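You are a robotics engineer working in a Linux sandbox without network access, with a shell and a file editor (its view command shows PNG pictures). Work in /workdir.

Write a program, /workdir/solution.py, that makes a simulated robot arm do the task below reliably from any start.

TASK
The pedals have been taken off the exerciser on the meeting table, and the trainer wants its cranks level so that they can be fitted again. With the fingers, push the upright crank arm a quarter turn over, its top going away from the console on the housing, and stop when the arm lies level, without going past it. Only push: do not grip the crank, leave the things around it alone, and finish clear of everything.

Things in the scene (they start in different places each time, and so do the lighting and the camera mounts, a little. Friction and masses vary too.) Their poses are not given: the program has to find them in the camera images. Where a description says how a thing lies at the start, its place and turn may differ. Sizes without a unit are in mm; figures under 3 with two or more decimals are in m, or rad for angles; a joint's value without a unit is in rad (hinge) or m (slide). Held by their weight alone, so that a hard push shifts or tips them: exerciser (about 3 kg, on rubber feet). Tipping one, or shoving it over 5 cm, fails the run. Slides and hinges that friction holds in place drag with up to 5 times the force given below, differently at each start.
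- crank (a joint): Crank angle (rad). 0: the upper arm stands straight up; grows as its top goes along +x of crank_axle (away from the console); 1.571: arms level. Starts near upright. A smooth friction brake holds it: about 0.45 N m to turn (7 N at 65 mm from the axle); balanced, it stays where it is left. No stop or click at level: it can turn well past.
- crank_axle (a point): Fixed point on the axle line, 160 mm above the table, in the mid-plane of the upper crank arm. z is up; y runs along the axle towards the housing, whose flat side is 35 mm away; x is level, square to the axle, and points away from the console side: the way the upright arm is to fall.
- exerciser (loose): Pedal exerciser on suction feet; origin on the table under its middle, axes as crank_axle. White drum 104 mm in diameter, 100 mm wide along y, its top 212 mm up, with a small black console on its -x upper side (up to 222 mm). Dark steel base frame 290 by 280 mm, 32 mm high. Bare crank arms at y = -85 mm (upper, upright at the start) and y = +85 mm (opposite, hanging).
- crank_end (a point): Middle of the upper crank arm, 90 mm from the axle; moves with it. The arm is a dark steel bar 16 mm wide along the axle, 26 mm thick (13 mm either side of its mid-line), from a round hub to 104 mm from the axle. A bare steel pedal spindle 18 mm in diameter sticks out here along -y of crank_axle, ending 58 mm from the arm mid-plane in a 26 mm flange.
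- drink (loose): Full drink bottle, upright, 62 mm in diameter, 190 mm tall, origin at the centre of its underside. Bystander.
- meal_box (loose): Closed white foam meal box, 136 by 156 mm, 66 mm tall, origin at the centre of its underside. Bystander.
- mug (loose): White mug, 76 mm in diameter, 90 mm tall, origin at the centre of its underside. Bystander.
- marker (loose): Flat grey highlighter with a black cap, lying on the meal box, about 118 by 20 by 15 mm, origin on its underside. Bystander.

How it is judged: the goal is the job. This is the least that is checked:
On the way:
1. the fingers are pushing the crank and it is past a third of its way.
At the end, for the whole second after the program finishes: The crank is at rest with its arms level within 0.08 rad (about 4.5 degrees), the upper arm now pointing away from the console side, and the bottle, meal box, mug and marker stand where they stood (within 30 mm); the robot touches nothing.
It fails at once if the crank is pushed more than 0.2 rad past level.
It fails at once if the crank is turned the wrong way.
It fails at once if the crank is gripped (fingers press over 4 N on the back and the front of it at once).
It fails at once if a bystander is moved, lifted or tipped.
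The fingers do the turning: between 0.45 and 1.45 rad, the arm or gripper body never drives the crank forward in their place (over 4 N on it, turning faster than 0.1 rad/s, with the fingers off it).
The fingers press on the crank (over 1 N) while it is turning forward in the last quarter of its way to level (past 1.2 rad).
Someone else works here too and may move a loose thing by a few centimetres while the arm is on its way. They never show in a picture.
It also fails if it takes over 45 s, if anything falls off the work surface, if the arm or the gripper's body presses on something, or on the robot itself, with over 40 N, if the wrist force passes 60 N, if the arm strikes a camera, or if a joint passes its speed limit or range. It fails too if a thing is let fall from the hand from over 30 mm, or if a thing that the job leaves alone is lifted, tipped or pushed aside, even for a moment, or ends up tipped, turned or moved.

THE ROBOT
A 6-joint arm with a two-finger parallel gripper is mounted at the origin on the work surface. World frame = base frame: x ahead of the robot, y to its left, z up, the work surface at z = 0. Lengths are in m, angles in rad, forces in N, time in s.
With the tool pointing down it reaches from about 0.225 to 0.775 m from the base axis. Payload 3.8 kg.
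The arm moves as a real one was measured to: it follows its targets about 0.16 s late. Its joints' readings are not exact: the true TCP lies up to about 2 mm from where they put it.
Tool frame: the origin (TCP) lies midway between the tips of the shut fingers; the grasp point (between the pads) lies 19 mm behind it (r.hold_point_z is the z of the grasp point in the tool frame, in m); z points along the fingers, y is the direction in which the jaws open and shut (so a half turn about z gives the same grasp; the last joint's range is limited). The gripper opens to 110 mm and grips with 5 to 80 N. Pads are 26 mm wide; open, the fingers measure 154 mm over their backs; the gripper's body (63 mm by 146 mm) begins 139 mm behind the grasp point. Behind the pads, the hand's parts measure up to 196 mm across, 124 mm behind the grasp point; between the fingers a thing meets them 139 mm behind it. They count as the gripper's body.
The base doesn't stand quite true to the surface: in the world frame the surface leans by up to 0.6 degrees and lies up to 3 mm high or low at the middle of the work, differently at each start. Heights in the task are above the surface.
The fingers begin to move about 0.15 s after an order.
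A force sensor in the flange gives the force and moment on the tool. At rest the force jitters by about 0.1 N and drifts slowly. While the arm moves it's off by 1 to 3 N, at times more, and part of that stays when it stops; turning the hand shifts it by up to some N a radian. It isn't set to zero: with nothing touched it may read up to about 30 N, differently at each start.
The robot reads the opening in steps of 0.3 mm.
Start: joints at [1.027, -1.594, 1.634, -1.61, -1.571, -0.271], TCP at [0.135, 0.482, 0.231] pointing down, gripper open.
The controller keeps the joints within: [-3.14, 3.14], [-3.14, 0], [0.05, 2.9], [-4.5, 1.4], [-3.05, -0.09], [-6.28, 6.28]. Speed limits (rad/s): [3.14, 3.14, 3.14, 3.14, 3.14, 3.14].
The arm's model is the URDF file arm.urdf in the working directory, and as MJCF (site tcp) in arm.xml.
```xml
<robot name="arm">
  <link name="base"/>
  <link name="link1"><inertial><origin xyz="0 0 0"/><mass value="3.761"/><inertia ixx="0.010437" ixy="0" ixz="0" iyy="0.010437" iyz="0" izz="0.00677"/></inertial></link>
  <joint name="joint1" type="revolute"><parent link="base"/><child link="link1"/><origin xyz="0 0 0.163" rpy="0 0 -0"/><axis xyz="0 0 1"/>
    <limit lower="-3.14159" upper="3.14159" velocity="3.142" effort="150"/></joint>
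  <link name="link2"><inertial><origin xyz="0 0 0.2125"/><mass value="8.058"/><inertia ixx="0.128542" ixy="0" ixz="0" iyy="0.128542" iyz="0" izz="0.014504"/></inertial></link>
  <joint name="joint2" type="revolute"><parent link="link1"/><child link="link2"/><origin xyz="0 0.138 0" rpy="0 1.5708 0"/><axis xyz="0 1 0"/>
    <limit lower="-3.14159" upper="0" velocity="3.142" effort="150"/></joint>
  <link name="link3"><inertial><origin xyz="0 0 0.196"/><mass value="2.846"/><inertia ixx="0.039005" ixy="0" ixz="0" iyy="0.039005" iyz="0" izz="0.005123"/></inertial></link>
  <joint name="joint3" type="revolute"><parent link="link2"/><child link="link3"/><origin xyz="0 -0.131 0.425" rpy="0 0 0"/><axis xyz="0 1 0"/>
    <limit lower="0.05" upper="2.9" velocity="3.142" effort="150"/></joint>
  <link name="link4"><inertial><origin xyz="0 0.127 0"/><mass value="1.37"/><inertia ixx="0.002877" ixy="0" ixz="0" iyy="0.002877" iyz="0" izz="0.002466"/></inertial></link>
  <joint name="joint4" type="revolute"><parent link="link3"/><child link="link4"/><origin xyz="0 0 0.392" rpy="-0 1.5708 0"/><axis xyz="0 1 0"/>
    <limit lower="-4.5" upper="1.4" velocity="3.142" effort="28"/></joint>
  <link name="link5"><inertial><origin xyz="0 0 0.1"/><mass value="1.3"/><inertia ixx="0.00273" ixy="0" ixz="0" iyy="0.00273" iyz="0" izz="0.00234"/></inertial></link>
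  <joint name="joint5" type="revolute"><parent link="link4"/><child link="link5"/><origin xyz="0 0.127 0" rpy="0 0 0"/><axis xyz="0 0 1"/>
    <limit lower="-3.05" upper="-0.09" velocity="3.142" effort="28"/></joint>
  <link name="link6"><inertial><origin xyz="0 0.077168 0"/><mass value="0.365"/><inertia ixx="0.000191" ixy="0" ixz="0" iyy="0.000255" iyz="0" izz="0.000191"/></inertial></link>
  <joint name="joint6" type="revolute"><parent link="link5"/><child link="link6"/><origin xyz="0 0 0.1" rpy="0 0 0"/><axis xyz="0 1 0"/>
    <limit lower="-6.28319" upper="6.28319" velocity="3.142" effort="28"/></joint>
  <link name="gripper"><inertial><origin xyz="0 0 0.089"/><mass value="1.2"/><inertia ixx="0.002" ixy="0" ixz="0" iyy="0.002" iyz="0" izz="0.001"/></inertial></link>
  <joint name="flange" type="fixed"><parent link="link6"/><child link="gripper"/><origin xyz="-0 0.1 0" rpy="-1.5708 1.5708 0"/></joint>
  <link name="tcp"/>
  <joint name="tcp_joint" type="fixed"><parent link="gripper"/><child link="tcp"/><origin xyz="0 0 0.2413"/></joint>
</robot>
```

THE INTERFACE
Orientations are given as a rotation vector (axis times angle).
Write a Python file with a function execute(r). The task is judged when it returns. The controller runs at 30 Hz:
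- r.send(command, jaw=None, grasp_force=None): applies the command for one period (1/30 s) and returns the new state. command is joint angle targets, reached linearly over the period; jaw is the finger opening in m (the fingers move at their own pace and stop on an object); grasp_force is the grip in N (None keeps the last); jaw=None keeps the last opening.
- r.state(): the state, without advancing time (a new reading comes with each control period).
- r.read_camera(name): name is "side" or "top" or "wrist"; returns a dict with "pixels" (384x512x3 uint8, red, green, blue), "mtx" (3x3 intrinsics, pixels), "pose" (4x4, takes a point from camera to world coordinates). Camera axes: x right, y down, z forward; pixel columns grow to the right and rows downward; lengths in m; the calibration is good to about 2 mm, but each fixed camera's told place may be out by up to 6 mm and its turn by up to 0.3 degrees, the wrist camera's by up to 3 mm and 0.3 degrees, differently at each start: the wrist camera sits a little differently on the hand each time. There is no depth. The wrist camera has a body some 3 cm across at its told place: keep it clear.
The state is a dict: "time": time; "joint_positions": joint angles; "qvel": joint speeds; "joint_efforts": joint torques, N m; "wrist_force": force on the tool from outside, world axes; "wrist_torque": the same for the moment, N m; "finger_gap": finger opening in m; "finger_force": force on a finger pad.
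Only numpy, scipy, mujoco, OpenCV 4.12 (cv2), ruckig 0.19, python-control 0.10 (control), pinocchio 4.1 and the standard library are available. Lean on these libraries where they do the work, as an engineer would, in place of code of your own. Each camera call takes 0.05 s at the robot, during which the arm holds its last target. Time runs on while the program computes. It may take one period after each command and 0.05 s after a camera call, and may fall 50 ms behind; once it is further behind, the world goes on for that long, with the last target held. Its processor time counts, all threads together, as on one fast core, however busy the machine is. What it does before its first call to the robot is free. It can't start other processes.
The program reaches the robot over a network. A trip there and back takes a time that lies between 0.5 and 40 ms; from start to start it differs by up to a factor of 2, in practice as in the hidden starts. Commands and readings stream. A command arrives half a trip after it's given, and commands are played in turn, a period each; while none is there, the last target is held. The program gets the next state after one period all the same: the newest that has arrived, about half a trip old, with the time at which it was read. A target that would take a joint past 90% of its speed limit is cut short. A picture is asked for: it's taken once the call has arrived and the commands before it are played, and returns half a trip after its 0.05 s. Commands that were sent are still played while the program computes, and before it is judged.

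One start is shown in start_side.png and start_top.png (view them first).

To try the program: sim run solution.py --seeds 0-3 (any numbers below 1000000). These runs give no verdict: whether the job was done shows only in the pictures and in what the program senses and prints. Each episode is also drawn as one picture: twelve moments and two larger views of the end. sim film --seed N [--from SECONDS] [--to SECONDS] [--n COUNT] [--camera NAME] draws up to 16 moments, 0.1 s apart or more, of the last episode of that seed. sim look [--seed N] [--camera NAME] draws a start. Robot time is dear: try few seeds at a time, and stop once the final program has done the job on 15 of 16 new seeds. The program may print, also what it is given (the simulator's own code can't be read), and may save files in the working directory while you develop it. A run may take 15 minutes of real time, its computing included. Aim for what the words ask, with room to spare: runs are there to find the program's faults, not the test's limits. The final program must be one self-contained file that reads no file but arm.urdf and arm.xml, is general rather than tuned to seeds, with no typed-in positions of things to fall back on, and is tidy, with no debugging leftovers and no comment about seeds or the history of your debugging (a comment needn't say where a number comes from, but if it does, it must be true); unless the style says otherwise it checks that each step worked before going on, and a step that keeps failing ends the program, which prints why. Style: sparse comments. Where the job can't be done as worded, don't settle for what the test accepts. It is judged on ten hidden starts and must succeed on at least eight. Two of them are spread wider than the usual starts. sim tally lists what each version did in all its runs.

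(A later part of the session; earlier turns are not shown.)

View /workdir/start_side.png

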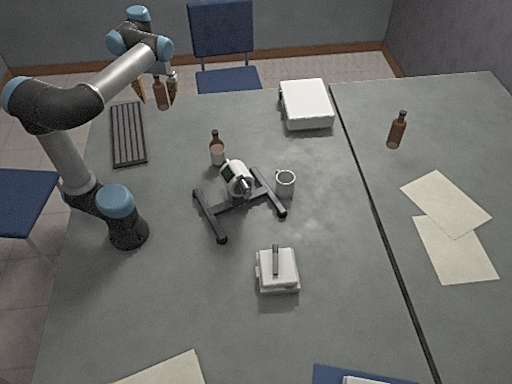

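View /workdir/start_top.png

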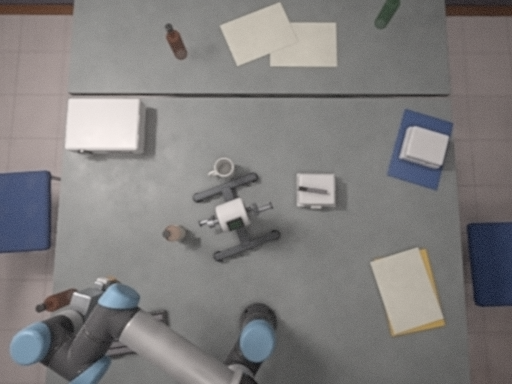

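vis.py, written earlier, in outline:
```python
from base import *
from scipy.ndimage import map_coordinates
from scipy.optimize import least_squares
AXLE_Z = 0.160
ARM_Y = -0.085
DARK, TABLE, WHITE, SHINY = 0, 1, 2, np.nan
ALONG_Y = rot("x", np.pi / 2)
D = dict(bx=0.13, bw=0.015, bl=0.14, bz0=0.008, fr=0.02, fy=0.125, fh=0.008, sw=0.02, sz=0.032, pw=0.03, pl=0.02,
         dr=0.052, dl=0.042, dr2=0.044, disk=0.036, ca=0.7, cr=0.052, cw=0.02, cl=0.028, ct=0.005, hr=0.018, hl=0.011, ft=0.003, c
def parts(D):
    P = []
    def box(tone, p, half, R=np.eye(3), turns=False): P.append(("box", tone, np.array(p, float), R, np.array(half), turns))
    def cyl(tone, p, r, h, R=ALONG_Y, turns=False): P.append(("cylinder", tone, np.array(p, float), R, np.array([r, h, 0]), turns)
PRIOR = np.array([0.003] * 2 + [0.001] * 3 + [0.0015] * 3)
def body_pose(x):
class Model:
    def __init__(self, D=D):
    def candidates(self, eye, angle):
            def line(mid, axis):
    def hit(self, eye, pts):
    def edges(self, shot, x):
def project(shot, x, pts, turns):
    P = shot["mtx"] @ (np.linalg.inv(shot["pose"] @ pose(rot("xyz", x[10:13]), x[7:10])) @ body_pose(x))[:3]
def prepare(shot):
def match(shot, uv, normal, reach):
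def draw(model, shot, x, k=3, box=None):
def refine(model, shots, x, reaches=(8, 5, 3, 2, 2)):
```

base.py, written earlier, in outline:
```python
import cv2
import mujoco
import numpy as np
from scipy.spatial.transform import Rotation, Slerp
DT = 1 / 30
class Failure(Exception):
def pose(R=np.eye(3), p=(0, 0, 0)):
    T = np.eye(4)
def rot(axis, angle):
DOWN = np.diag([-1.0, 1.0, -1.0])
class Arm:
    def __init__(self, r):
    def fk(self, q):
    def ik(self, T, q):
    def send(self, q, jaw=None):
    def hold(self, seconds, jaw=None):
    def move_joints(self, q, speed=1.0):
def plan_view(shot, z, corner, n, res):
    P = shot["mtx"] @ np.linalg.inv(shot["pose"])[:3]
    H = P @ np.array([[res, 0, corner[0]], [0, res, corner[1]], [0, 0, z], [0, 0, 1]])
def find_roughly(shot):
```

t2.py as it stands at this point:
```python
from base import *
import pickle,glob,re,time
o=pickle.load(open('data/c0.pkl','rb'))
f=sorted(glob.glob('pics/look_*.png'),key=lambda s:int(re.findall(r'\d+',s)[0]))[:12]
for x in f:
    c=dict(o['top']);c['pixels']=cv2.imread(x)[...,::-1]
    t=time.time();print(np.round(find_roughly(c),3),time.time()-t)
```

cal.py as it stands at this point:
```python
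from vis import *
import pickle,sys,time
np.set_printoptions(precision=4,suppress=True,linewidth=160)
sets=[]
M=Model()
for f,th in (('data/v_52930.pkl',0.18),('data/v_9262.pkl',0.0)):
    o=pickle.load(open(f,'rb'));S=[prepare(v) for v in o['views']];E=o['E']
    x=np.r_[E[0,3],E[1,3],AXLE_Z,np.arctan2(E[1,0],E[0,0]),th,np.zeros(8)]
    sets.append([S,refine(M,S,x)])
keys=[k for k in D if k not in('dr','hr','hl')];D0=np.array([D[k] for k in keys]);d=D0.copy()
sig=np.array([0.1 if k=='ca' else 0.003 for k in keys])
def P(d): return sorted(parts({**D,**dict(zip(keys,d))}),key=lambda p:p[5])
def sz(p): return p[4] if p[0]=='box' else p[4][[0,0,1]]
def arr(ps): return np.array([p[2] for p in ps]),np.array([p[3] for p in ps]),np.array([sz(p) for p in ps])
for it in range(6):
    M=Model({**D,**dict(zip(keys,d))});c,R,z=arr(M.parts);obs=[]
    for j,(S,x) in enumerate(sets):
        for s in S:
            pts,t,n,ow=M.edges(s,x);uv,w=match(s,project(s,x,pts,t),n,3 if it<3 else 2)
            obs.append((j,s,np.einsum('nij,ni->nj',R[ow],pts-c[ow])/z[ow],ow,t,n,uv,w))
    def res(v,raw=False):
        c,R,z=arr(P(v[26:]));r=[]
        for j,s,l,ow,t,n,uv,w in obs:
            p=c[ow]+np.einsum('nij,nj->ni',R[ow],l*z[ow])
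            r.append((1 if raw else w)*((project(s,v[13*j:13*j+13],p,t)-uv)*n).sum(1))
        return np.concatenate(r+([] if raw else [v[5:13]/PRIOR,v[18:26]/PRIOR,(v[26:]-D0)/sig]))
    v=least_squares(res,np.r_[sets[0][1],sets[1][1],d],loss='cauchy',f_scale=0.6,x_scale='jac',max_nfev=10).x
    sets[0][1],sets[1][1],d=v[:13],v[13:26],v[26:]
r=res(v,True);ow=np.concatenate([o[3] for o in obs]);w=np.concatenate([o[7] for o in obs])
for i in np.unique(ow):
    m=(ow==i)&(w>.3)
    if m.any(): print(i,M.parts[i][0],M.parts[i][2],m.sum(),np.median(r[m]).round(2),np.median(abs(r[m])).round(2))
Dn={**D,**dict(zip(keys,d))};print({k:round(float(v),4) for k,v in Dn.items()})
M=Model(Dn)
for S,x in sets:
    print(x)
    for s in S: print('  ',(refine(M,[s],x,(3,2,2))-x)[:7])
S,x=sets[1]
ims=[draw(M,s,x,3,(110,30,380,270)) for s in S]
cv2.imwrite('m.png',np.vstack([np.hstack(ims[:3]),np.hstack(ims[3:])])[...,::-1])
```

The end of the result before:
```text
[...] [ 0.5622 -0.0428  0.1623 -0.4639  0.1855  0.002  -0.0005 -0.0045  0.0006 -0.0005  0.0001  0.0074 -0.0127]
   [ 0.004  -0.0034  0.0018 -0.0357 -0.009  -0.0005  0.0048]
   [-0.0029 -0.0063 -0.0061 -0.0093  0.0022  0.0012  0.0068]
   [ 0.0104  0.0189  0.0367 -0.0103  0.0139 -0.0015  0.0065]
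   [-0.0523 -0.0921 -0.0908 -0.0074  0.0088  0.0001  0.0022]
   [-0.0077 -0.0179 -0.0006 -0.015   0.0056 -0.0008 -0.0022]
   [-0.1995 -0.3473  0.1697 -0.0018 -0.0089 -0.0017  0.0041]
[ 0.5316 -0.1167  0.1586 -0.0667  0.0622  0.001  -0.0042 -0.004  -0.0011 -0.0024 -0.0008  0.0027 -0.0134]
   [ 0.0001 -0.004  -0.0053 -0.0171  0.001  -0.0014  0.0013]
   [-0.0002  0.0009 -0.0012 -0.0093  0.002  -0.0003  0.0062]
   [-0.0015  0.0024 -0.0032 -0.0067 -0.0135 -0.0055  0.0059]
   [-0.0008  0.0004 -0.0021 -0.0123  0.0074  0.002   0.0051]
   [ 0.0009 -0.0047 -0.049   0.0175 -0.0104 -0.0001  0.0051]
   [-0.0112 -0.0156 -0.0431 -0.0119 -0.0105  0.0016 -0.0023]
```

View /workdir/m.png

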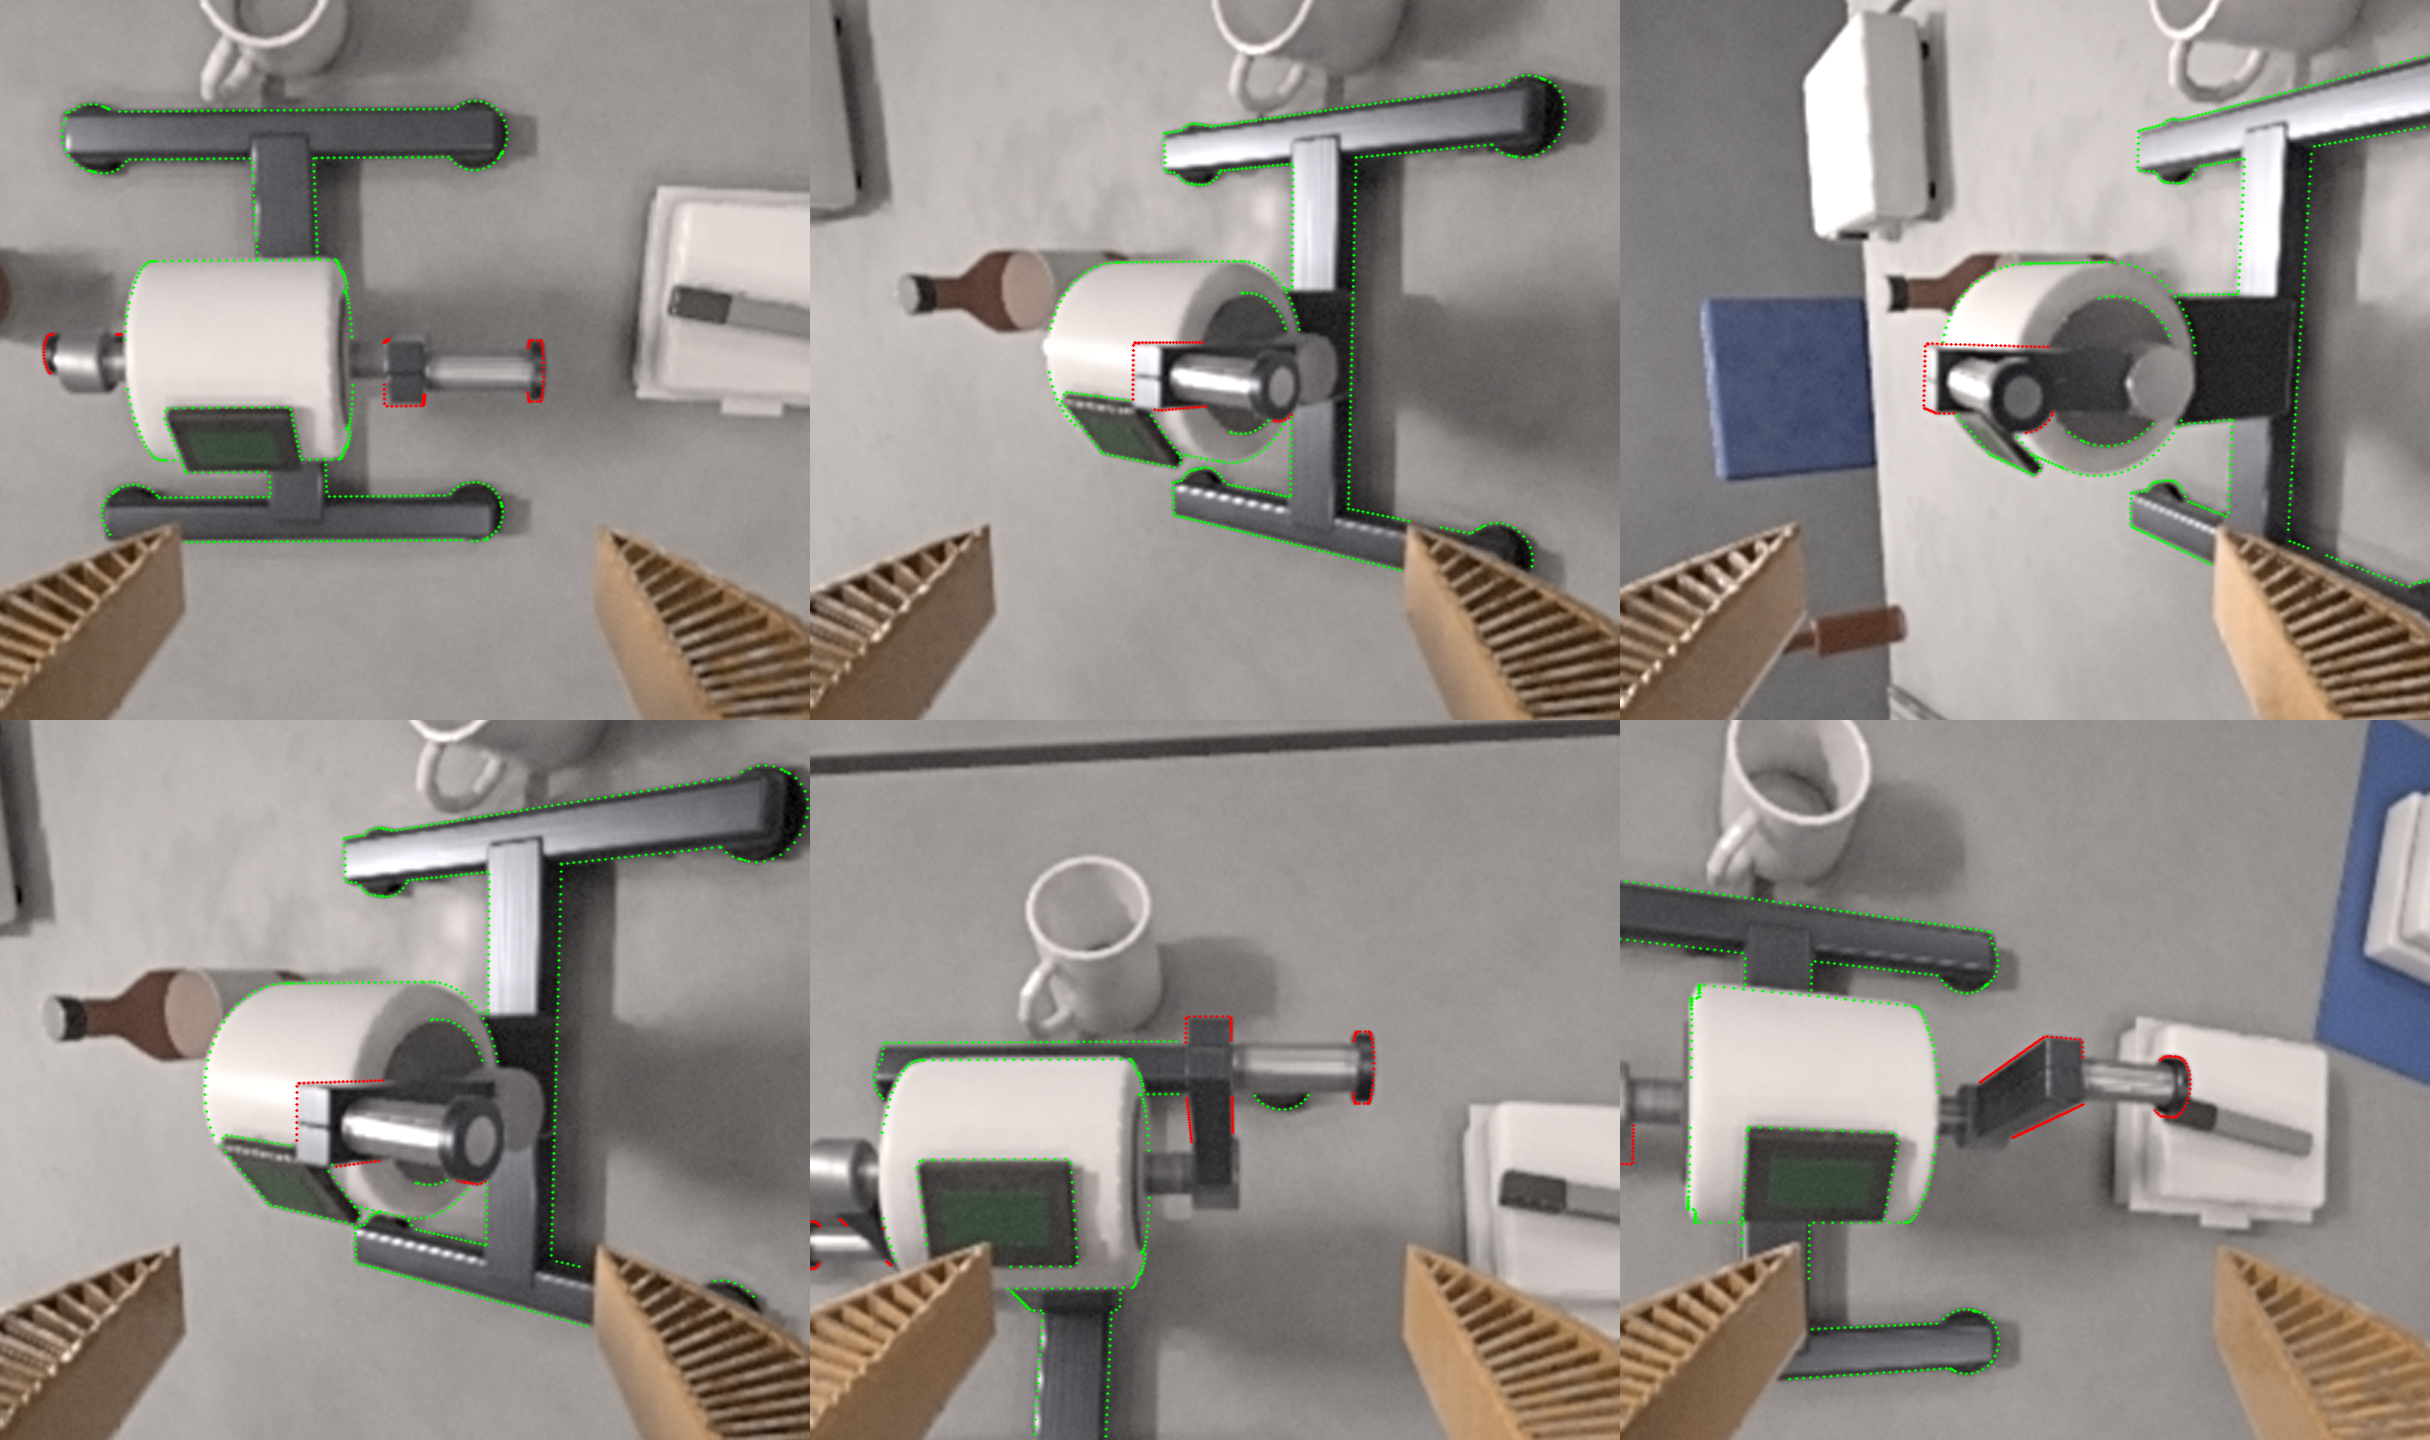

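```bash
cd /workdir; cat > t5.py <<'E'
from vis import *
import pickle
np.set_printoptions(precision=4,suppress=True,linewidth=160)
for f in ('data/v_52930.pkl','data/v_9262.pkl'):
    o=pickle.load(open(f,'rb'));print(o['views'][0]['mtx'])
    for v in o['views']:
        H=np.linalg.inv(v['tcp'])@v['pose'];print(H[:3,3],Rotation.from_matrix(H[:3,:3]).as_rotvec())
E
python t5.py
python - <<'E'
s=open('/workdir/cal.py').read()
s=s[:s.index('r=res(v,True)')]
s=s.replace("    def res(v,raw=False):\n","    def res(v,raw=False):\n        k1,k2,sf=v[-3:];v=v[:-3]\n")
s=s.replace("r.append((1 if raw else w)*((project(s,v[13*j:13*j+13],p,t)-uv)*n).sum(1))","""u=project(s,v[13*j:13*j+13],p,t);K=s['mtx'];a=(u-K[:2,2])/K[0,0];rr=(a*a).sum(1)[:,None]
            u=K[:2,2]+K[0,0]*a*(1+sf+k1*rr+k2*rr*rr)
            e=((u-uv)*n).sum(1)
            r.append(e if raw else w*np.sign(e)*0.6*np.sqrt(np.log1p((e/0.6)**2)))""")
s=s.replace("(v[26:]-D0)/sig]","(v[26:]-D0)/sig,[k2/0.001,sf/0.0001]]")
s=s.replace("np.r_[sets[0][1],sets[1][1],d],loss='cauchy',f_scale=0.6,","np.r_[sets[0][1],sets[1][1],d,0,0,0],")
s=s.replace("v[26:]\n","v[26:-3];print(v[-3:],(res(v)**2).sum())\n")
s+="print(sets[0][1],sets[1][1],{k:round(float(v),4) for k,v in zip(keys,d)},sep='\\n')\n"
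open('/workdir/cal2.py','w').write(s)
E
python cal2.py
```

```text
[[292.0723   0.     254.7308]
 [  0.     292.0723 186.9001]
 [  0.       0.       1.    ]]
[-0.0799 -0.014  -0.2209] [-0.1891  0.1888 -1.5618]
[-0.0799 -0.014  -0.2209] [-0.1892  0.1888 -1.5617]
[-0.0799 -0.014  -0.2209] [-0.1892  0.1888 -1.5618]
[-0.0799 -0.014  -0.2209] [-0.1891  0.1888 -1.5617]
[-0.0799 -0.014  -0.2209] [-0.1892  0.1888 -1.5617]
[-0.0799 -0.014  -0.2209] [-0.1891  0.1888 -1.5618]
[[292.0723   0.     254.7308]
 [  0.     292.0723 186.9001]
 [  0.       0.       1.    ]]
[-0.0799 -0.014  -0.2209] [-0.1892  0.1888 -1.5617]
[-0.0799 -0.014  -0.2209] [-0.1891  0.1888 -1.5618]
[-0.0799 -0.014  -0.2209] [-0.1892  0.1888 -1.5618]
[-0.0799 -0.014  -0.2209] [-0.1891  0.1888 -1.5618]
[-0.0799 -0.014  -0.2209] [-0.1892  0.1888 -1.5618]
[-0.0799 -0.014  -0.2209] [-0.1891  0.1888 -1.5617]
[ 0.0058 -0.     -0.    ] 1361.474672930463
[ 0.0048 -0.0001 -0.    ] 1242.250852615438
[ 0.0053 -0.0001 -0.    ] 1228.3858399572057
[ 0.0046 -0.0001 -0.    ] 1113.7162998548474
[ 0.0043 -0.0001 -0.    ] 1127.6959037062682
[ 0.0045 -0.0001 -0.    ] 1124.4458050722692
[ 0.562  -0.0428  0.1626 -0.4671  0.1858  0.0064  0.001  -0.0023  0.0008 -0.0007 -0.0001  0.0022 -0.0095]
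[ 0.5304 -0.117   0.1588 -0.0686  0.061   0.0025 -0.0022 -0.0028  0.     -0.0024 -0.0012  0.0003 -0.011 ]
{'bx': 0.1297, 'bw': 0.0133, 'bl': 0.1337, 'bz0': 0.0096, 'fr': 0.0208, 'fy': 0.1253, 'fh': 0.0117, 'sw': 0.0183, 'sz': 0.0304, 'pw': 0.0339, 'pl': 0.026, 'dl': 0.0467, 'dr2': 0.0461, 'disk': 0.0363, 'ca': 0.6796, 'cr': 0.0547, 'cw': 0.0218, 'cl': 0.0293, 'ct': 0.0027, 'ft': 0.0022, 'co': 0.0006, 'sz0': 0.0123}
```

```bash
cd /workdir; mkdir -p tops; for s in $(seq 100 159); do f=$(sim look --seed $s --camera top | awk '{print $2}'); mv $f tops/$s.png; done; cat > t2.py <<'E'
from base import *
import pickle,glob
o=pickle.load(open('data/c0.pkl','rb'));R=[];ims=[]
for x in sorted(glob.glob('tops/*.png')):
    c=dict(o['top']);im=cv2.imread(x);c['pixels']=im[...,::-1]
    b=find_roughly(c);R.append(b)
    P=c['mtx']@np.linalg.inv(c['pose'])[:3]
    a,e=[P@np.r_[b[1]+k*np.cos(b[3]),b[2]+k*np.sin(b[3]),.2,1] for k in (0,.12)]
    cv2.arrowedLine(im,tuple(np.int32(a[:2]/a[2])),tuple(np.int32(e[:2]/e[2])),(0,0,255),1);ims.append(im[80:270,150:370])
R=np.array(R);print(R.min(0),R.max(0));r=np.hypot(R[:,1],R[:,2]);rel=R[:,3]-np.arctan2(R[:,2],R[:,1]);print(np.sort(r).round(2),np.sort(rel).round(2))
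print([(100+i,R[i,1:].round(2).tolist()) for i in {r.argmin(),r.argmax(),rel.argmin(),rel.argmax(),R[:,2].argmin(),R[:,2].argmax()}])
cv2.imwrite('m.png',np.vstack([np.hstack(ims[i:i+10]) for i in range(0,60,10)]))
E
python t2.py
```

View /workdir/m.png

```text
[ 0.39934009  0.42       -0.25       -0.95993109] [0.64015687 0.7        0.195      2.87979327]
[0.45 0.46 0.46 0.46 0.46 0.46 0.46 0.47 0.47 0.48 0.48 0.48 0.48 0.49
 0.49 0.49 0.49 0.5  0.5  0.5  0.5  0.5  0.5  0.5  0.51 0.51 0.52 0.52
 0.52 0.52 0.53 0.53 0.53 0.53 0.53 0.54 0.54 0.54 0.55 0.55 0.55 0.55
 0.58 0.59 0.59 0.59 0.6  0.6  0.6  0.6  0.61 0.61 0.62 0.63 0.63 0.63
 0.63 0.64 0.65 0.7 ] [-1.03 -0.66 -0.64 -0.63 -0.53 -0.48 -0.48 -0.47 -0.45 -0.44 -0.34 -0.34
 -0.32 -0.3  -0.26 -0.26 -0.24 -0.22 -0.21 -0.19 -0.16 -0.14 -0.13 -0.11
 -0.09 -0.06 -0.06 -0.05 -0.05 -0.02  0.01  0.02  0.04  0.07  0.1   0.12
  0.13  0.17  0.18  0.2   0.2   0.21  0.21  0.22  0.29  0.37  0.37  0.4
  0.44  0.46  0.47  0.48  0.53  0.53  0.54  0.54  0.65  0.76  1.05  3.07]
[(np.int64(136), [0.59, -0.12, 2.88]), (np.int64(106), [0.52, -0.25, -0.61]), (np.int64(141), [0.43, 0.19, 0.09]), (np.int64(112), [0.6, 0.04, -0.96]), (np.int64(119), [0.42, 0.15, 0.09]), (np.int64(128), [0.7, -0.04, -0.52])]
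```

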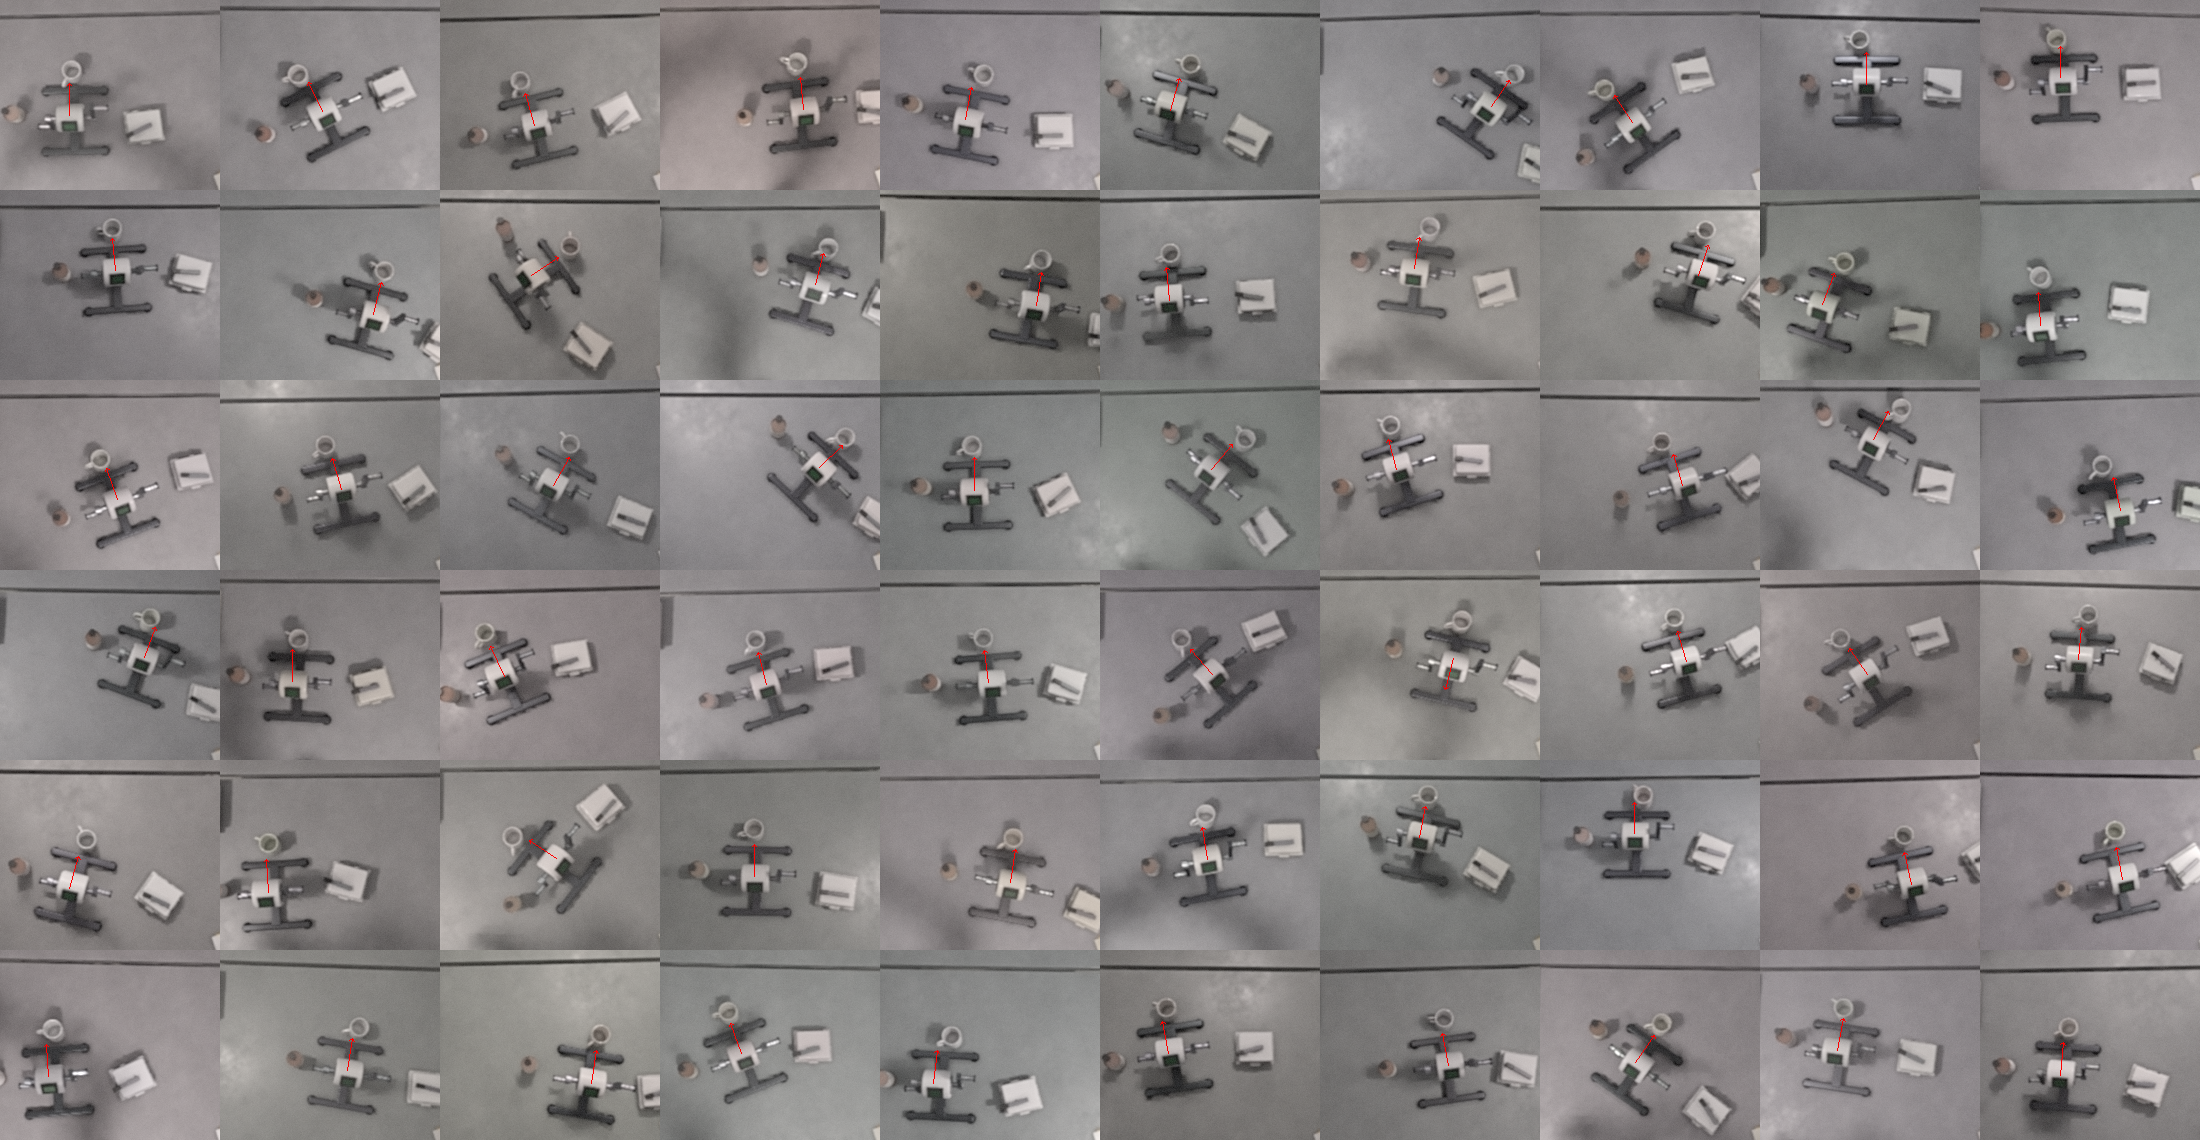

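```bash
cd /workdir; cat > solution.py <<'E'
"""Push the exerciser's upright crank arm over to level with the tips of the shut fingers."""
from collections import namedtuple

import cv2
import mujoco
import numpy as np
from ruckig import InputParameter, Ruckig, Trajectory
from scipy.ndimage import map_coordinates
from scipy.optimize import least_squares
from scipy.spatial.transform import Rotation

cv2.setNumThreads(1)

DT = 1 / 30
LEVEL = np.pi / 2
AXLE_Z, ARM_Y, ARM_HALF = 0.160, -0.085, 0.013

# An estimate holds the axle's middle and heading, the crank angle, the table's lean
# and the error of the wrist camera's mount.
PLACE, YAW, ANGLE, LEAN, MOUNT = slice(0, 3), 3, 4, slice(5, 7), slice(7, 13)
PRIOR_MEAN = np.r_[0, 0, AXLE_Z, np.zeros(10)]
PRIOR_SPREAD = np.r_[np.inf, np.inf, 0.003, np.inf, np.inf, [0.006] * 2, [0.001] * 3, 0.003, 0.003, 0.008]


class Failure(Exception):
    pass


def rot(axes, angles):
    return Rotation.from_euler(axes, angles).as_matrix()


def pose(R, p):
    T = np.eye(4)
    T[:3, :3], T[:3, 3] = R, p
    return T


def axle_pose(est):
    return pose(rot("z", est[YAW]) @ rot("xy", est[LEAN]), est[PLACE])


def unit(v):
    return v / (np.linalg.norm(v, axis=-1, keepdims=True) + 1e-12)


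# ---------------------------------------------------------------- vision

DARK, TABLE, WHITE, SHINY = 0, 1, 2, np.nan
Part = namedtuple("Part", "kind tone centre R size turns")
Edges = namedtuple("Edges", "points turns normals")


def exerciser_parts():
    """The exerciser about the middle of its axle, fixed parts first."""
    parts = []

    def box(tone, centre, half, R=np.eye(3), turns=False):
        parts.append(Part("box", tone, np.array(centre, float), R, np.array(half), turns))

    def cylinder(tone, centre, radius, half, R=rot("x", np.pi / 2), turns=False):
        parts.append(Part("cylinder", tone, np.array(centre, float), R, np.array([radius, half, 0]), turns))

    for s in (-1, 1):
        box(DARK, (s * 0.130, 0, 0.021 - AXLE_Z), (0.0133, 0.134, 0.011))
        for y in (-0.125, 0.125):
            cylinder(DARK, (s * 0.130, y, 0.006 - AXLE_Z), 0.021, 0.006, np.eye(3))
        cylinder(SHINY, (0, s * ARM_Y, 0), 0.018, 0.011)
        box(DARK, (0, s * ARM_Y, s * 0.052), (ARM_HALF, 0.008, 0.052), turns=True)
        cylinder(SHINY, (0, s * (ARM_Y - 0.031), s * 0.090), 0.009, 0.023, turns=True)
        cylinder(DARK, (0, s * (ARM_Y - 0.0558), s * 0.090), 0.013, 0.0022, turns=True)
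    box(DARK, (0, 0, 0.0214 - AXLE_Z), (0.130, 0.0183, 0.009))
    box(DARK, (0, 0, -0.085), (0.034, 0.026, 0.045))
    cylinder(WHITE, (0, 0, 0), 0.052, 0.0467)
    cylinder(WHITE, (0, 0, 0), 0.046, 0.050)
    cylinder(DARK, (0, 0, 0), 0.036, 0.051)
    cylinder(SHINY, (0, 0, 0), 0.010, 0.085)
    box(DARK, (-0.034, 0, 0.043), (0.022, 0.0293, 0.0027), rot("y", -0.68))
    return sorted(parts, key=lambda part: part.turns)


def outline(part, eye):
    """Points and directions along a part's edges, rims and silhouette as seen from eye."""
    step = 0.002 if part.turns else 0.004
    points, directions = [], []

    def line(middle, axis, half):
        t = np.arange(step / 2 - half, half, step)
        points.append(middle + np.outer(t, np.eye(3)[axis]))
        directions.append(np.tile(np.eye(3)[axis], (len(t), 1)))

    if part.kind == "box":
        for axis in range(3):
            for signs in ((0, 1, 1), (0, 1, -1), (0, -1, 1), (0, -1, -1)):
                line(np.roll(signs, axis) * part.size, axis, part.size[axis])
    else:
        radius, half, _ = part.size
        eye = (eye - part.centre) @ part.R
        t = np.arange(0, 2 * np.pi, step / radius)
        for s in (-1, 1):
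            points.append(np.c_[radius * np.cos(t), radius * np.sin(t), np.full(len(t), s * half)])
            directions.append(np.c_[-np.sin(t), np.cos(t), 0 * t])
            graze = np.arctan2(eye[1], eye[0]) + s * np.arccos(min(1, radius / np.hypot(*eye[:2])))
            line(radius * np.array([np.cos(graze), np.sin(graze), 0]), 2, half)
    return np.vstack(points) @ part.R.T + part.centre, np.vstack(directions) @ part.R.T


def find_roughly(shot):
    """Search the top view for the dark frame under the white drum with its console."""
    cell, cells, half = 0.005, 260, 42
    corner = np.array([-0.15, -0.65])
    grey = np.log(shot["pixels"].mean(2, dtype=np.float32) + 10)
    P = shot["mtx"] @ np.linalg.inv(shot["pose"])[:3]

    def plan_view(z):
        H = P @ np.array([[cell, 0, corner[0]], [0, cell, corner[1]], [0, 0, z], [0, 0, 1]])
        return cv2.warpPerspective(grey, H, (cells, cells), flags=cv2.INTER_LINEAR | cv2.WARP_INVERSE_MAP,
                                   borderMode=cv2.BORDER_REPLICATE)

    def contrast(view, bright, dark):
        return cv2.matchTemplate(view, np.float32(bright / bright.sum() - dark / dark.sum()), cv2.TM_CCORR)

    low, high = plan_view(0.02), plan_view(0.20)
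    low = np.clip(low - cv2.medianBlur(np.uint8(low * 40), 41) / np.float32(40), -0.5, 0.05)
    gx, gy = np.meshgrid(*[np.arange(-half, half + 1) * cell] * 2)
    best, est = -np.inf, PRIOR_MEAN.copy()
    for yaw in np.radians(np.arange(-180, 180, 5)):
        x, y = np.cos(yaw) * gx + np.sin(yaw) * gy, np.abs(np.cos(yaw) * gy - np.sin(yaw) * gx)
        off = np.abs(np.abs(x) - 0.130)
        bars = (off < 0.013) & (y < 0.14)
        beside = (off > 0.022) & (off < 0.04) & (y > 0.04) & (y < 0.165) | (off < 0.03) & (np.abs(y - 0.17) < 0.01)
        drum = (x > -0.005) & (x < 0.04) & (y < 0.04)
        console = (np.abs(x + 0.028) < 0.012) & (y < 0.022)
        _, score, _, at = cv2.minMaxLoc(contrast(low, beside, bars) + 0.2 * contrast(high, drum, console).clip(max=0.8))
        place = corner + (np.array(at) + half) * cell
        # Glare can hide the console: a tie goes to the heading that leads away from the robot.
        score += 0.05 * unit(place) @ (np.cos(yaw), np.sin(yaw))
        if score > best:
            best, est[:2], est[YAW] = score, place, yaw
    if best < 0.25:
        raise Failure("the exerciser is not in the top view")
    return est


class Picture:
    """A wrist picture, and where in it the hand leaves the view free."""

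    def __init__(self, shot):
        self.K, self.pose = shot["mtx"], shot["pose"]
        rgb = shot["pixels"].astype(np.float32)
        red, green, blue = np.moveaxis(rgb, 2, 0)
        self.grey = cv2.GaussianBlur(rgb.mean(2), (0, 0), 0.6)
        soft = cv2.GaussianBlur(np.log(self.grey + 20), (0, 0), 1.8)
        self.gradient = np.dstack(np.gradient(soft)[::-1])
        hand = np.uint8((red > 1.25 * blue + 12) & (green > 1.1 * blue + 5))
        hand[:190], hand[290:] = 0, 1
        hand = cv2.morphologyEx(hand, cv2.MORPH_CLOSE, np.ones((9, 9), np.uint8))
        self.free = 1 - cv2.dilate(hand, np.ones((7, 7), np.uint8))
        self.gradient *= self.free[..., None]

    def project(self, est, points, turns=False):
        points = np.where(np.reshape(turns, (-1, 1)), points @ rot("y", est[ANGLE]).T, points)
        camera = self.pose @ pose(rot("xyz", est[MOUNT][3:]), est[MOUNT][:3])
        P = self.K @ (np.linalg.inv(camera) @ axle_pose(est))[:3]
        h = points @ P[:, :3].T + P[:, 3]
        return h[:, :2] / h[:, 2:]

    def support(self, est, edges):
        """How strongly the picture brightens across the edges."""
        u, v = np.rint(self.project(est, edges.points, edges.turns)).astype(int).T
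        rows, columns = self.grey.shape
        slope = (self.gradient[v.clip(0, rows - 1), u.clip(0, columns - 1)] * edges.normals).sum(1)
        return slope.clip(-0.02, 0.08).sum()

    def match(self, est, edges, reach):
        """The strongest step within reach pixels of each edge point, and a weight for it."""
        uv = self.project(est, edges.points, edges.turns)
        t = np.arange(-reach - 1.5, reach + 1.6, 0.5)
        line = uv[:, None] + t[:, None] * edges.normals[:, None]
        grey = map_coordinates(self.grey, [line[..., 1], line[..., 0]], order=1, mode="nearest")
        slope, t = grey[:, 4:] - grey[:, :-4], t[2:-2]
        k = 1 + np.argmax((slope * (1 - 0.4 * (t / reach) ** 2))[:, 1:-1], axis=1)
        before, peak, after = (slope[np.arange(len(k)), k + j] for j in (-1, 0, 1))
        shift = t[k] + 0.5 * np.clip((after - before) / (2 * np.maximum(2 * peak - before - after, 1e-6)), -1, 1)
        return uv + shift[:, None] * edges.normals, np.clip(peak / 30 - 0.2, 0, 1)


class Exerciser:
    """Fits an edge model of the exerciser to wrist pictures."""

    def __init__(self):
        self.parts = exerciser_parts()
        spec = mujoco.MjSpec()
        crank = spec.worldbody.add_body()
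        crank.add_joint(axis=(0, 1, 0))
        for part in self.parts:
            (crank if part.turns else spec.worldbody).add_geom(
                type=getattr(mujoco.mjtGeom, "mjGEOM_" + part.kind.upper()), pos=part.centre, size=part.size,
                quat=Rotation.from_matrix(part.R).as_quat(scalar_first=True))
        self.model = spec.compile()
        self.data = mujoco.MjData(self.model)
        self.tone = np.array([part.tone for part in self.parts] + [TABLE])

    def hit(self, eye, points):
        n = len(points)
        geom = np.zeros(n, np.int32)
        mujoco.mj_multiRay(self.model, self.data, eye, unit(points - eye).ravel(), None, 1, -1,
                           geom, np.zeros(n), None, n, 10)
        return geom

    def edges(self, picture, est, crank_only=False):
        """The visible edge points between unlike tones, with normals towards the brighter side."""
        eye = (np.linalg.inv(axle_pose(est)) @ picture.pose)[:3, 3].copy()
        R = rot("y", est[ANGLE])
        self.data.qpos[0] = est[ANGLE]
        mujoco.mj_kinematics(self.model, self.data)
        mujoco.mj_comPos(self.model, self.data)
        rows = []
        for i, part in enumerate(self.parts):
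            if part.turns or not crank_only:
                turn = R if part.turns else np.eye(3)
                points, directions = outline(part, eye @ turn)
                rows.append((points, points @ turn.T, directions @ turn.T,
                             np.full(len(points), i), np.full(len(points), part.turns)))
        points, placed, directions, owner, turns = map(np.concatenate, zip(*rows))
        across = unit(np.cross(directions, placed - eye))
        a, b, far_a, far_b = (self.hit(eye, placed + d * across) for d in (2e-4, -2e-4, 2e-3, -2e-3))
        step = np.nan_to_num(self.tone[a] - self.tone[b])
        keep = ((a == owner) != (b == owner)) & (step * (self.tone[far_a] - self.tone[far_b]) > 0)
        uv = picture.project(est, placed)
        keep &= map_coordinates(picture.free, uv.T[::-1], order=0) > 0
        normals = unit(picture.project(est, placed + 0.001 * step[:, None] * across) - uv)
        return Edges(points[keep], turns[keep], normals[keep])

    def search_place(self, picture, est):
        edges = self.edges(picture, est)
        fixed = Edges(*(a[~edges.turns][::2] for a in edges))
        rows, columns = picture.grey.shape
        steps = np.arange(-0.06, 0.0601, 0.003)
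        shifts = np.stack(np.meshgrid(steps, steps), -1).reshape(-1, 2)
        best, found = -np.inf, est
        for turn in np.arange(-0.24, 0.241, 0.04):
            trial = est.copy()
            trial[YAW] += turn
            to_camera = picture.K @ np.linalg.inv(picture.pose)[:3]
            P = to_camera @ axle_pose(trial)
            h = np.float32(fixed.points @ P[:, :3].T + P[:, 3]) + np.float32(shifts @ to_camera[:, :2].T)[:, None]
            gradient = cv2.remap(picture.gradient, h[..., :2] / h[..., 2:], None, cv2.INTER_NEAREST)
            score = np.einsum("ijk,jk->ij", gradient, np.float32(fixed.normals)).clip(-0.02, 0.08).sum(1)
            if score.max() > best:
                trial[:2] += shifts[score.argmax()]
                best, found = score.max(), trial
        return found

    def search_angle(self, picture, est, span):
        trials = np.tile(est, (1 + round(2 * span / 0.04), 1))
        trials[:, ANGLE] += np.linspace(-span, span, len(trials))
        return max(trials, key=lambda t: picture.support(t, self.edges(picture, t, crank_only=True)))

    def refine(self, picture, est, reaches, with_crank=True):
        for reach in reaches:
            edges = self.edges(picture, est)
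            targets, weights = picture.match(est, edges, reach)
            weights *= np.where(edges.turns, with_crank, 0.7)
            start = est[ANGLE]

            def residuals(x):
                error = ((picture.project(x, edges.points, edges.turns) - targets) * edges.normals).sum(1)
                robust = np.sign(error) * np.sqrt(np.log1p((3 * error / reach) ** 2))
                return np.r_[0.5 * weights * robust, (x - PRIOR_MEAN) / PRIOR_SPREAD, x[ANGLE] - start]

            est = least_squares(residuals, est, x_scale="jac", max_nfev=5).x
        return est

    def locate(self, shot, guess, span):
        """Fit near guess, the crank within span of its angle; None if the picture does not bear it out."""
        picture = Picture(shot)
        est = self.refine(picture, self.search_place(picture, guess), (5, 3), with_crank=False)
        est = self.refine(picture, self.search_angle(picture, est, span), (3, 2, 2))
        edges = self.edges(picture, est)
        targets, weights = picture.match(est, edges, 3)
        miss = np.linalg.norm(targets - picture.project(est, edges.points, edges.turns), axis=1)
        seen = (miss < 1.2) & (weights > 0.1)
        self.quality = [(int(seen[g].sum()), round(float(seen[g].mean()), 2)) for g in (edges.turns, ~edges.turns)]
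        for group in (edges.turns, ~edges.turns):
            if seen[group].sum() < max(20, 0.4 * group.sum()):
                return None
        return est


# ---------------------------------------------------------------- motion

class Arm:
    def __init__(self, r):
        self.model = mujoco.MjModel.from_xml_path("arm.xml")
        self.data = mujoco.MjData(self.model)
        self.r = r
        self.state = r.state()
        self.q = np.array(self.state["joint_positions"])
        self.jaw = None

    def fk(self, q):
        self.data.qpos[:] = q
        mujoco.mj_kinematics(self.model, self.data)
        return pose(self.data.site_xmat[0].reshape(3, 3), self.data.site_xpos[0])

    def ik(self, T, q):
        J = np.zeros((6, 6))
        low, high = self.model.jnt_range.T
        for _ in range(60):
            now = self.fk(q)
            error = np.r_[T[:3, 3] - now[:3, 3], Rotation.from_matrix(T[:3, :3] @ now[:3, :3].T).as_rotvec()]
            if np.abs(error).max() < 1e-5:
                return q
            mujoco.mj_comPos(self.model, self.data)
            mujoco.mj_jacSite(self.model, self.data, J[:3], J[3:], 0)
            step = J.T @ np.linalg.solve(J @ J.T + 1e-5 * np.eye(6), error)
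            q = np.clip(q + step * min(1, 0.3 / np.abs(step).max()), low + 0.05, high - 0.05)
        raise Failure("the hand cannot reach where it is needed")

    def easy_ik(self, T):
        """Joints for T well away from a stretched elbow and from the base axis, or None."""
        wrist = T[:3, 3] - 0.341 * T[:3, 2]
        base = np.arctan2(wrist[1], wrist[0]) - 0.3
        roll = (base - np.arctan2(-T[1, 0], -T[0, 0]) + LEVEL) % (2 * np.pi) - LEVEL
        try:
            q = self.ik(T, np.array([base, -1.6, 1.6, -LEVEL, -LEVEL, roll]))
        except Failure:
            return None
        return q if 0.5 < q[2] < 2.5 and -2.7 < q[4] < -0.45 and np.hypot(*wrist[:2]) > 0.22 else None

    def send(self, q):
        self.q = q
        self.state = self.r.send(q, jaw=self.jaw, grasp_force=60)

    def settle(self, seconds=0.45):
        forces = []
        for _ in range(round(seconds / DT)):
            self.send(self.q)
            forces.append(self.state["wrist_force"])
        self.tare = np.mean(forces[-4:], axis=0)

    def force(self):
        return self.state["wrist_force"] - self.tare

    def move_joints(self, q):
        for step in profile(self.q, q, [1.2] * 5 + [1.8], [2.5] * 5 + [4]):
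            self.send(step)

    def move_line(self, T, speed=0.25):
        start = self.fk(self.q)
        shift = T[:3, 3] - start[:3, 3]
        turn = Rotation.from_matrix(T[:3, :3] @ start[:3, :3].T).as_rotvec()
        rate = 1 / max(np.linalg.norm(shift) / speed, np.linalg.norm(turn) / 0.8, 0.1)
        for (s,) in profile([0], [1], [rate], [2.5 * rate]):
            R = Rotation.from_rotvec(s * turn).as_matrix() @ start[:3, :3]
            self.send(self.ik(pose(R, start[:3, 3] + s * shift), self.q))

    def rise(self, height):
        T = self.fk(self.q)
        T[2, 3] = max(T[2, 3], height)
        self.move_line(T)


def profile(start, goal, speed, acceleration):
    """A jerk-limited move from rest to rest, one point per period."""
    n = len(start)
    request, trajectory = InputParameter(n), Trajectory(n)
    request.current_position, request.target_position = list(start), list(goal)
    request.max_velocity, request.max_acceleration = speed, acceleration
    request.max_jerk = [6 * a for a in acceleration]
    Ruckig(n).calculate(request, trajectory)
    times = np.arange(DT, trajectory.duration + DT, DT).clip(max=trajectory.duration)
    return [np.array(trajectory.at_time(t)[0]) for t in times]


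# ---------------------------------------------------------------- the job

# Pointing down, the edge of the fingertips along the axle, the camera on the spindle's side.
HAND_DOWN = np.array([[0, 1, 0], [1, 0, 0], [0, 0, -1]], float)
START_RADIUS, LEAST_RADIUS = 0.094, 0.076


def tip_pose(est, tilt, angle, radius, gap=0.0):
    """The fingertips on the back of the crank arm when that stands at angle, or gap short of it."""
    tip = rot("y", angle) @ (-ARM_HALF - gap, ARM_Y, radius)
    return axle_pose(est) @ pose(rot("y", -tilt) @ HAND_DOWN, tip)


def view_joints(arm, est):
    """Joints for a slanting view of the crank, the fingertips well above everything."""
    target = np.array([0.045 * np.sin(est[ANGLE]), ARM_Y + 0.03, 0.045 * np.cos(est[ANGLE])])
    for forward, inward in ((0.5, 0.3), (0.3, 0.4), (0.6, 0.1), (0.1, 0.5), (0.6, -0.1), (0.3, 0), (0, 0)):
        R = rot("y", -forward) @ rot("x", inward) @ HAND_DOWN
        tip = target + 0.03 * R[:, 0] - 0.13 * R[:, 2]
        q = arm.easy_ik(axle_pose(est) @ pose(R, tip))
        if q is not None:
            return q
    raise Failure("no view of the crank is within reach")


def choose_tilt(arm, est):
    for tilt in (0.5, 0.42, 0.35, 0.6, 0.28):
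        ends = tip_pose(est, tilt, est[ANGLE], START_RADIUS, 0.025), tip_pose(est, tilt, LEVEL, START_RADIUS)
        if all(arm.easy_ik(T) is not None for T in ends):
            return tilt
    raise Failure("the crank is out of reach")
E
cat > dev1.py <<'E'

import pickle,time
def execute(r):
    np.set_printoptions(precision=4,suppress=True,linewidth=170)
    ex=Exerciser(); arm=Arm(r); rec=dict(looks=[],log=[])
    est=find_roughly(r.read_camera('top')); est[ANGLE]=0.2
    name='data/p_%d_%d.pkl'%(1000*est[0],1000*est[1]);print(name)
    def look(g,span):
        arm.settle(); s=r.read_camera('wrist'); t=time.process_time(); e=ex.locate(s,g,span); rec['looks'].append((s,g.copy(),span,e))
        print('t %.1f cpu %.2f'%(arm.state['time'],time.process_time()-t),e,ex.quality); pickle.dump(rec,open(name,'wb')); return e
    arm.rise(0.34); arm.move_joints(view_joints(arm,est))
    est=look(est,0.6)
    tilt=choose_tilt(arm,est); arm.jaw=0
    T=tip_pose(est,tilt,est[ANGLE],START_RADIUS,0.025); U=T.copy(); U[2,3]+=0.04
    arm.move_line(U);arm.move_line(T)
    est=look(est,0.12); arm.settle(0.3)
    arm.move_line(tip_pose(est,tilt,est[ANGLE],START_RADIUS+0.004,0.008))
    a0=est[ANGLE]
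    for (a,) in profile([a0-0.085],[1.48],[0.16],[0.3]):
        rad=np.interp(a-a0,[-0.085,-0.02,0.07,1.0],[0.098,0.096,0.090,0.078])
        arm.send(arm.ik(tip_pose(est,tilt,a,rad),arm.q))
        B=axle_pose(est); p=(np.linalg.inv(B)@arm.fk(arm.state['joint_positions']))[:3,3]
        rec['log'].append(np.r_[arm.state['time'],a,rad,p,B[:3,:3].T@arm.force(),arm.state['finger_gap'],arm.state['finger_force']])
        if np.linalg.norm(arm.force())>48: print('force');break
    arm.settle(0.3); est[ANGLE]=a
    look(est,0.2)
    arm.move_line(tip_pose(est,tilt,a,rad,0.03))
    look(est,0.2)
    arm.move_line(arm.fk(view_joints(arm,est))); arm.jaw=0.11; arm.settle(1.0)
    est=look(est,0.2)
    arm.rise(0.33)
    R=rot('x',1.0)@DOWNN
    q=arm.easy_ik(axle_pose(est)@pose(R,np.array([0.04,-0.085,0])-R[:,2]*0.17+R[:,0]*0.03))
    if q is not None:
        arm.move_joints(q); look(est,0.2)
DOWNN=np.diag([-1.,1,-1])
E
cat > kin.py <<'E'
from solution import *
class R:
    def state(s): return {'joint_positions':np.array([1.027,-1.594,1.634,-1.61,-1.571,-0.271])}
arm=Arm(R());rng=np.random.default_rng(0);bad=0;Q=[];tl=[]
for i in range(1500):
    r,b,y=rng.uniform(.40,.74),rng.uniform(-.55,.55),rng.uniform(-1.15,1.15)
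    e=PRIOR_MEAN.copy();e[:2]=r*np.cos(b),r*np.sin(b);e[YAW]=y;e[ANGLE]=rng.uniform(0,.4)
    try:
        Q.append(view_joints(arm,e));tl.append(choose_tilt(arm,e));e[ANGLE]=1.5;Q.append(view_joints(arm,e))
    except Failure as f: bad+=1;print(f,round(r,2),round(y-b,2))
print(bad,np.min(Q,0),np.max(Q,0),np.unique(tl,return_counts=True))
E
python kin.py | tail -40
```

```text
the crank is out of reach 0.73 1.45
the crank is out of reach 0.72 1.42
the crank is out of reach 0.71 1.6
the crank is out of reach 0.72 1.44
4 [-1.76332545 -2.36151563  0.5000165  -2.34330471 -2.14053305 -0.73938675] [ 0.82822654 -0.80393261  2.26126847 -0.6332184  -0.96357812  3.34767818] (array([0.35, 0.42, 0.5 , 0.6 ]), array([   2,   18, 1475,    1]))
```

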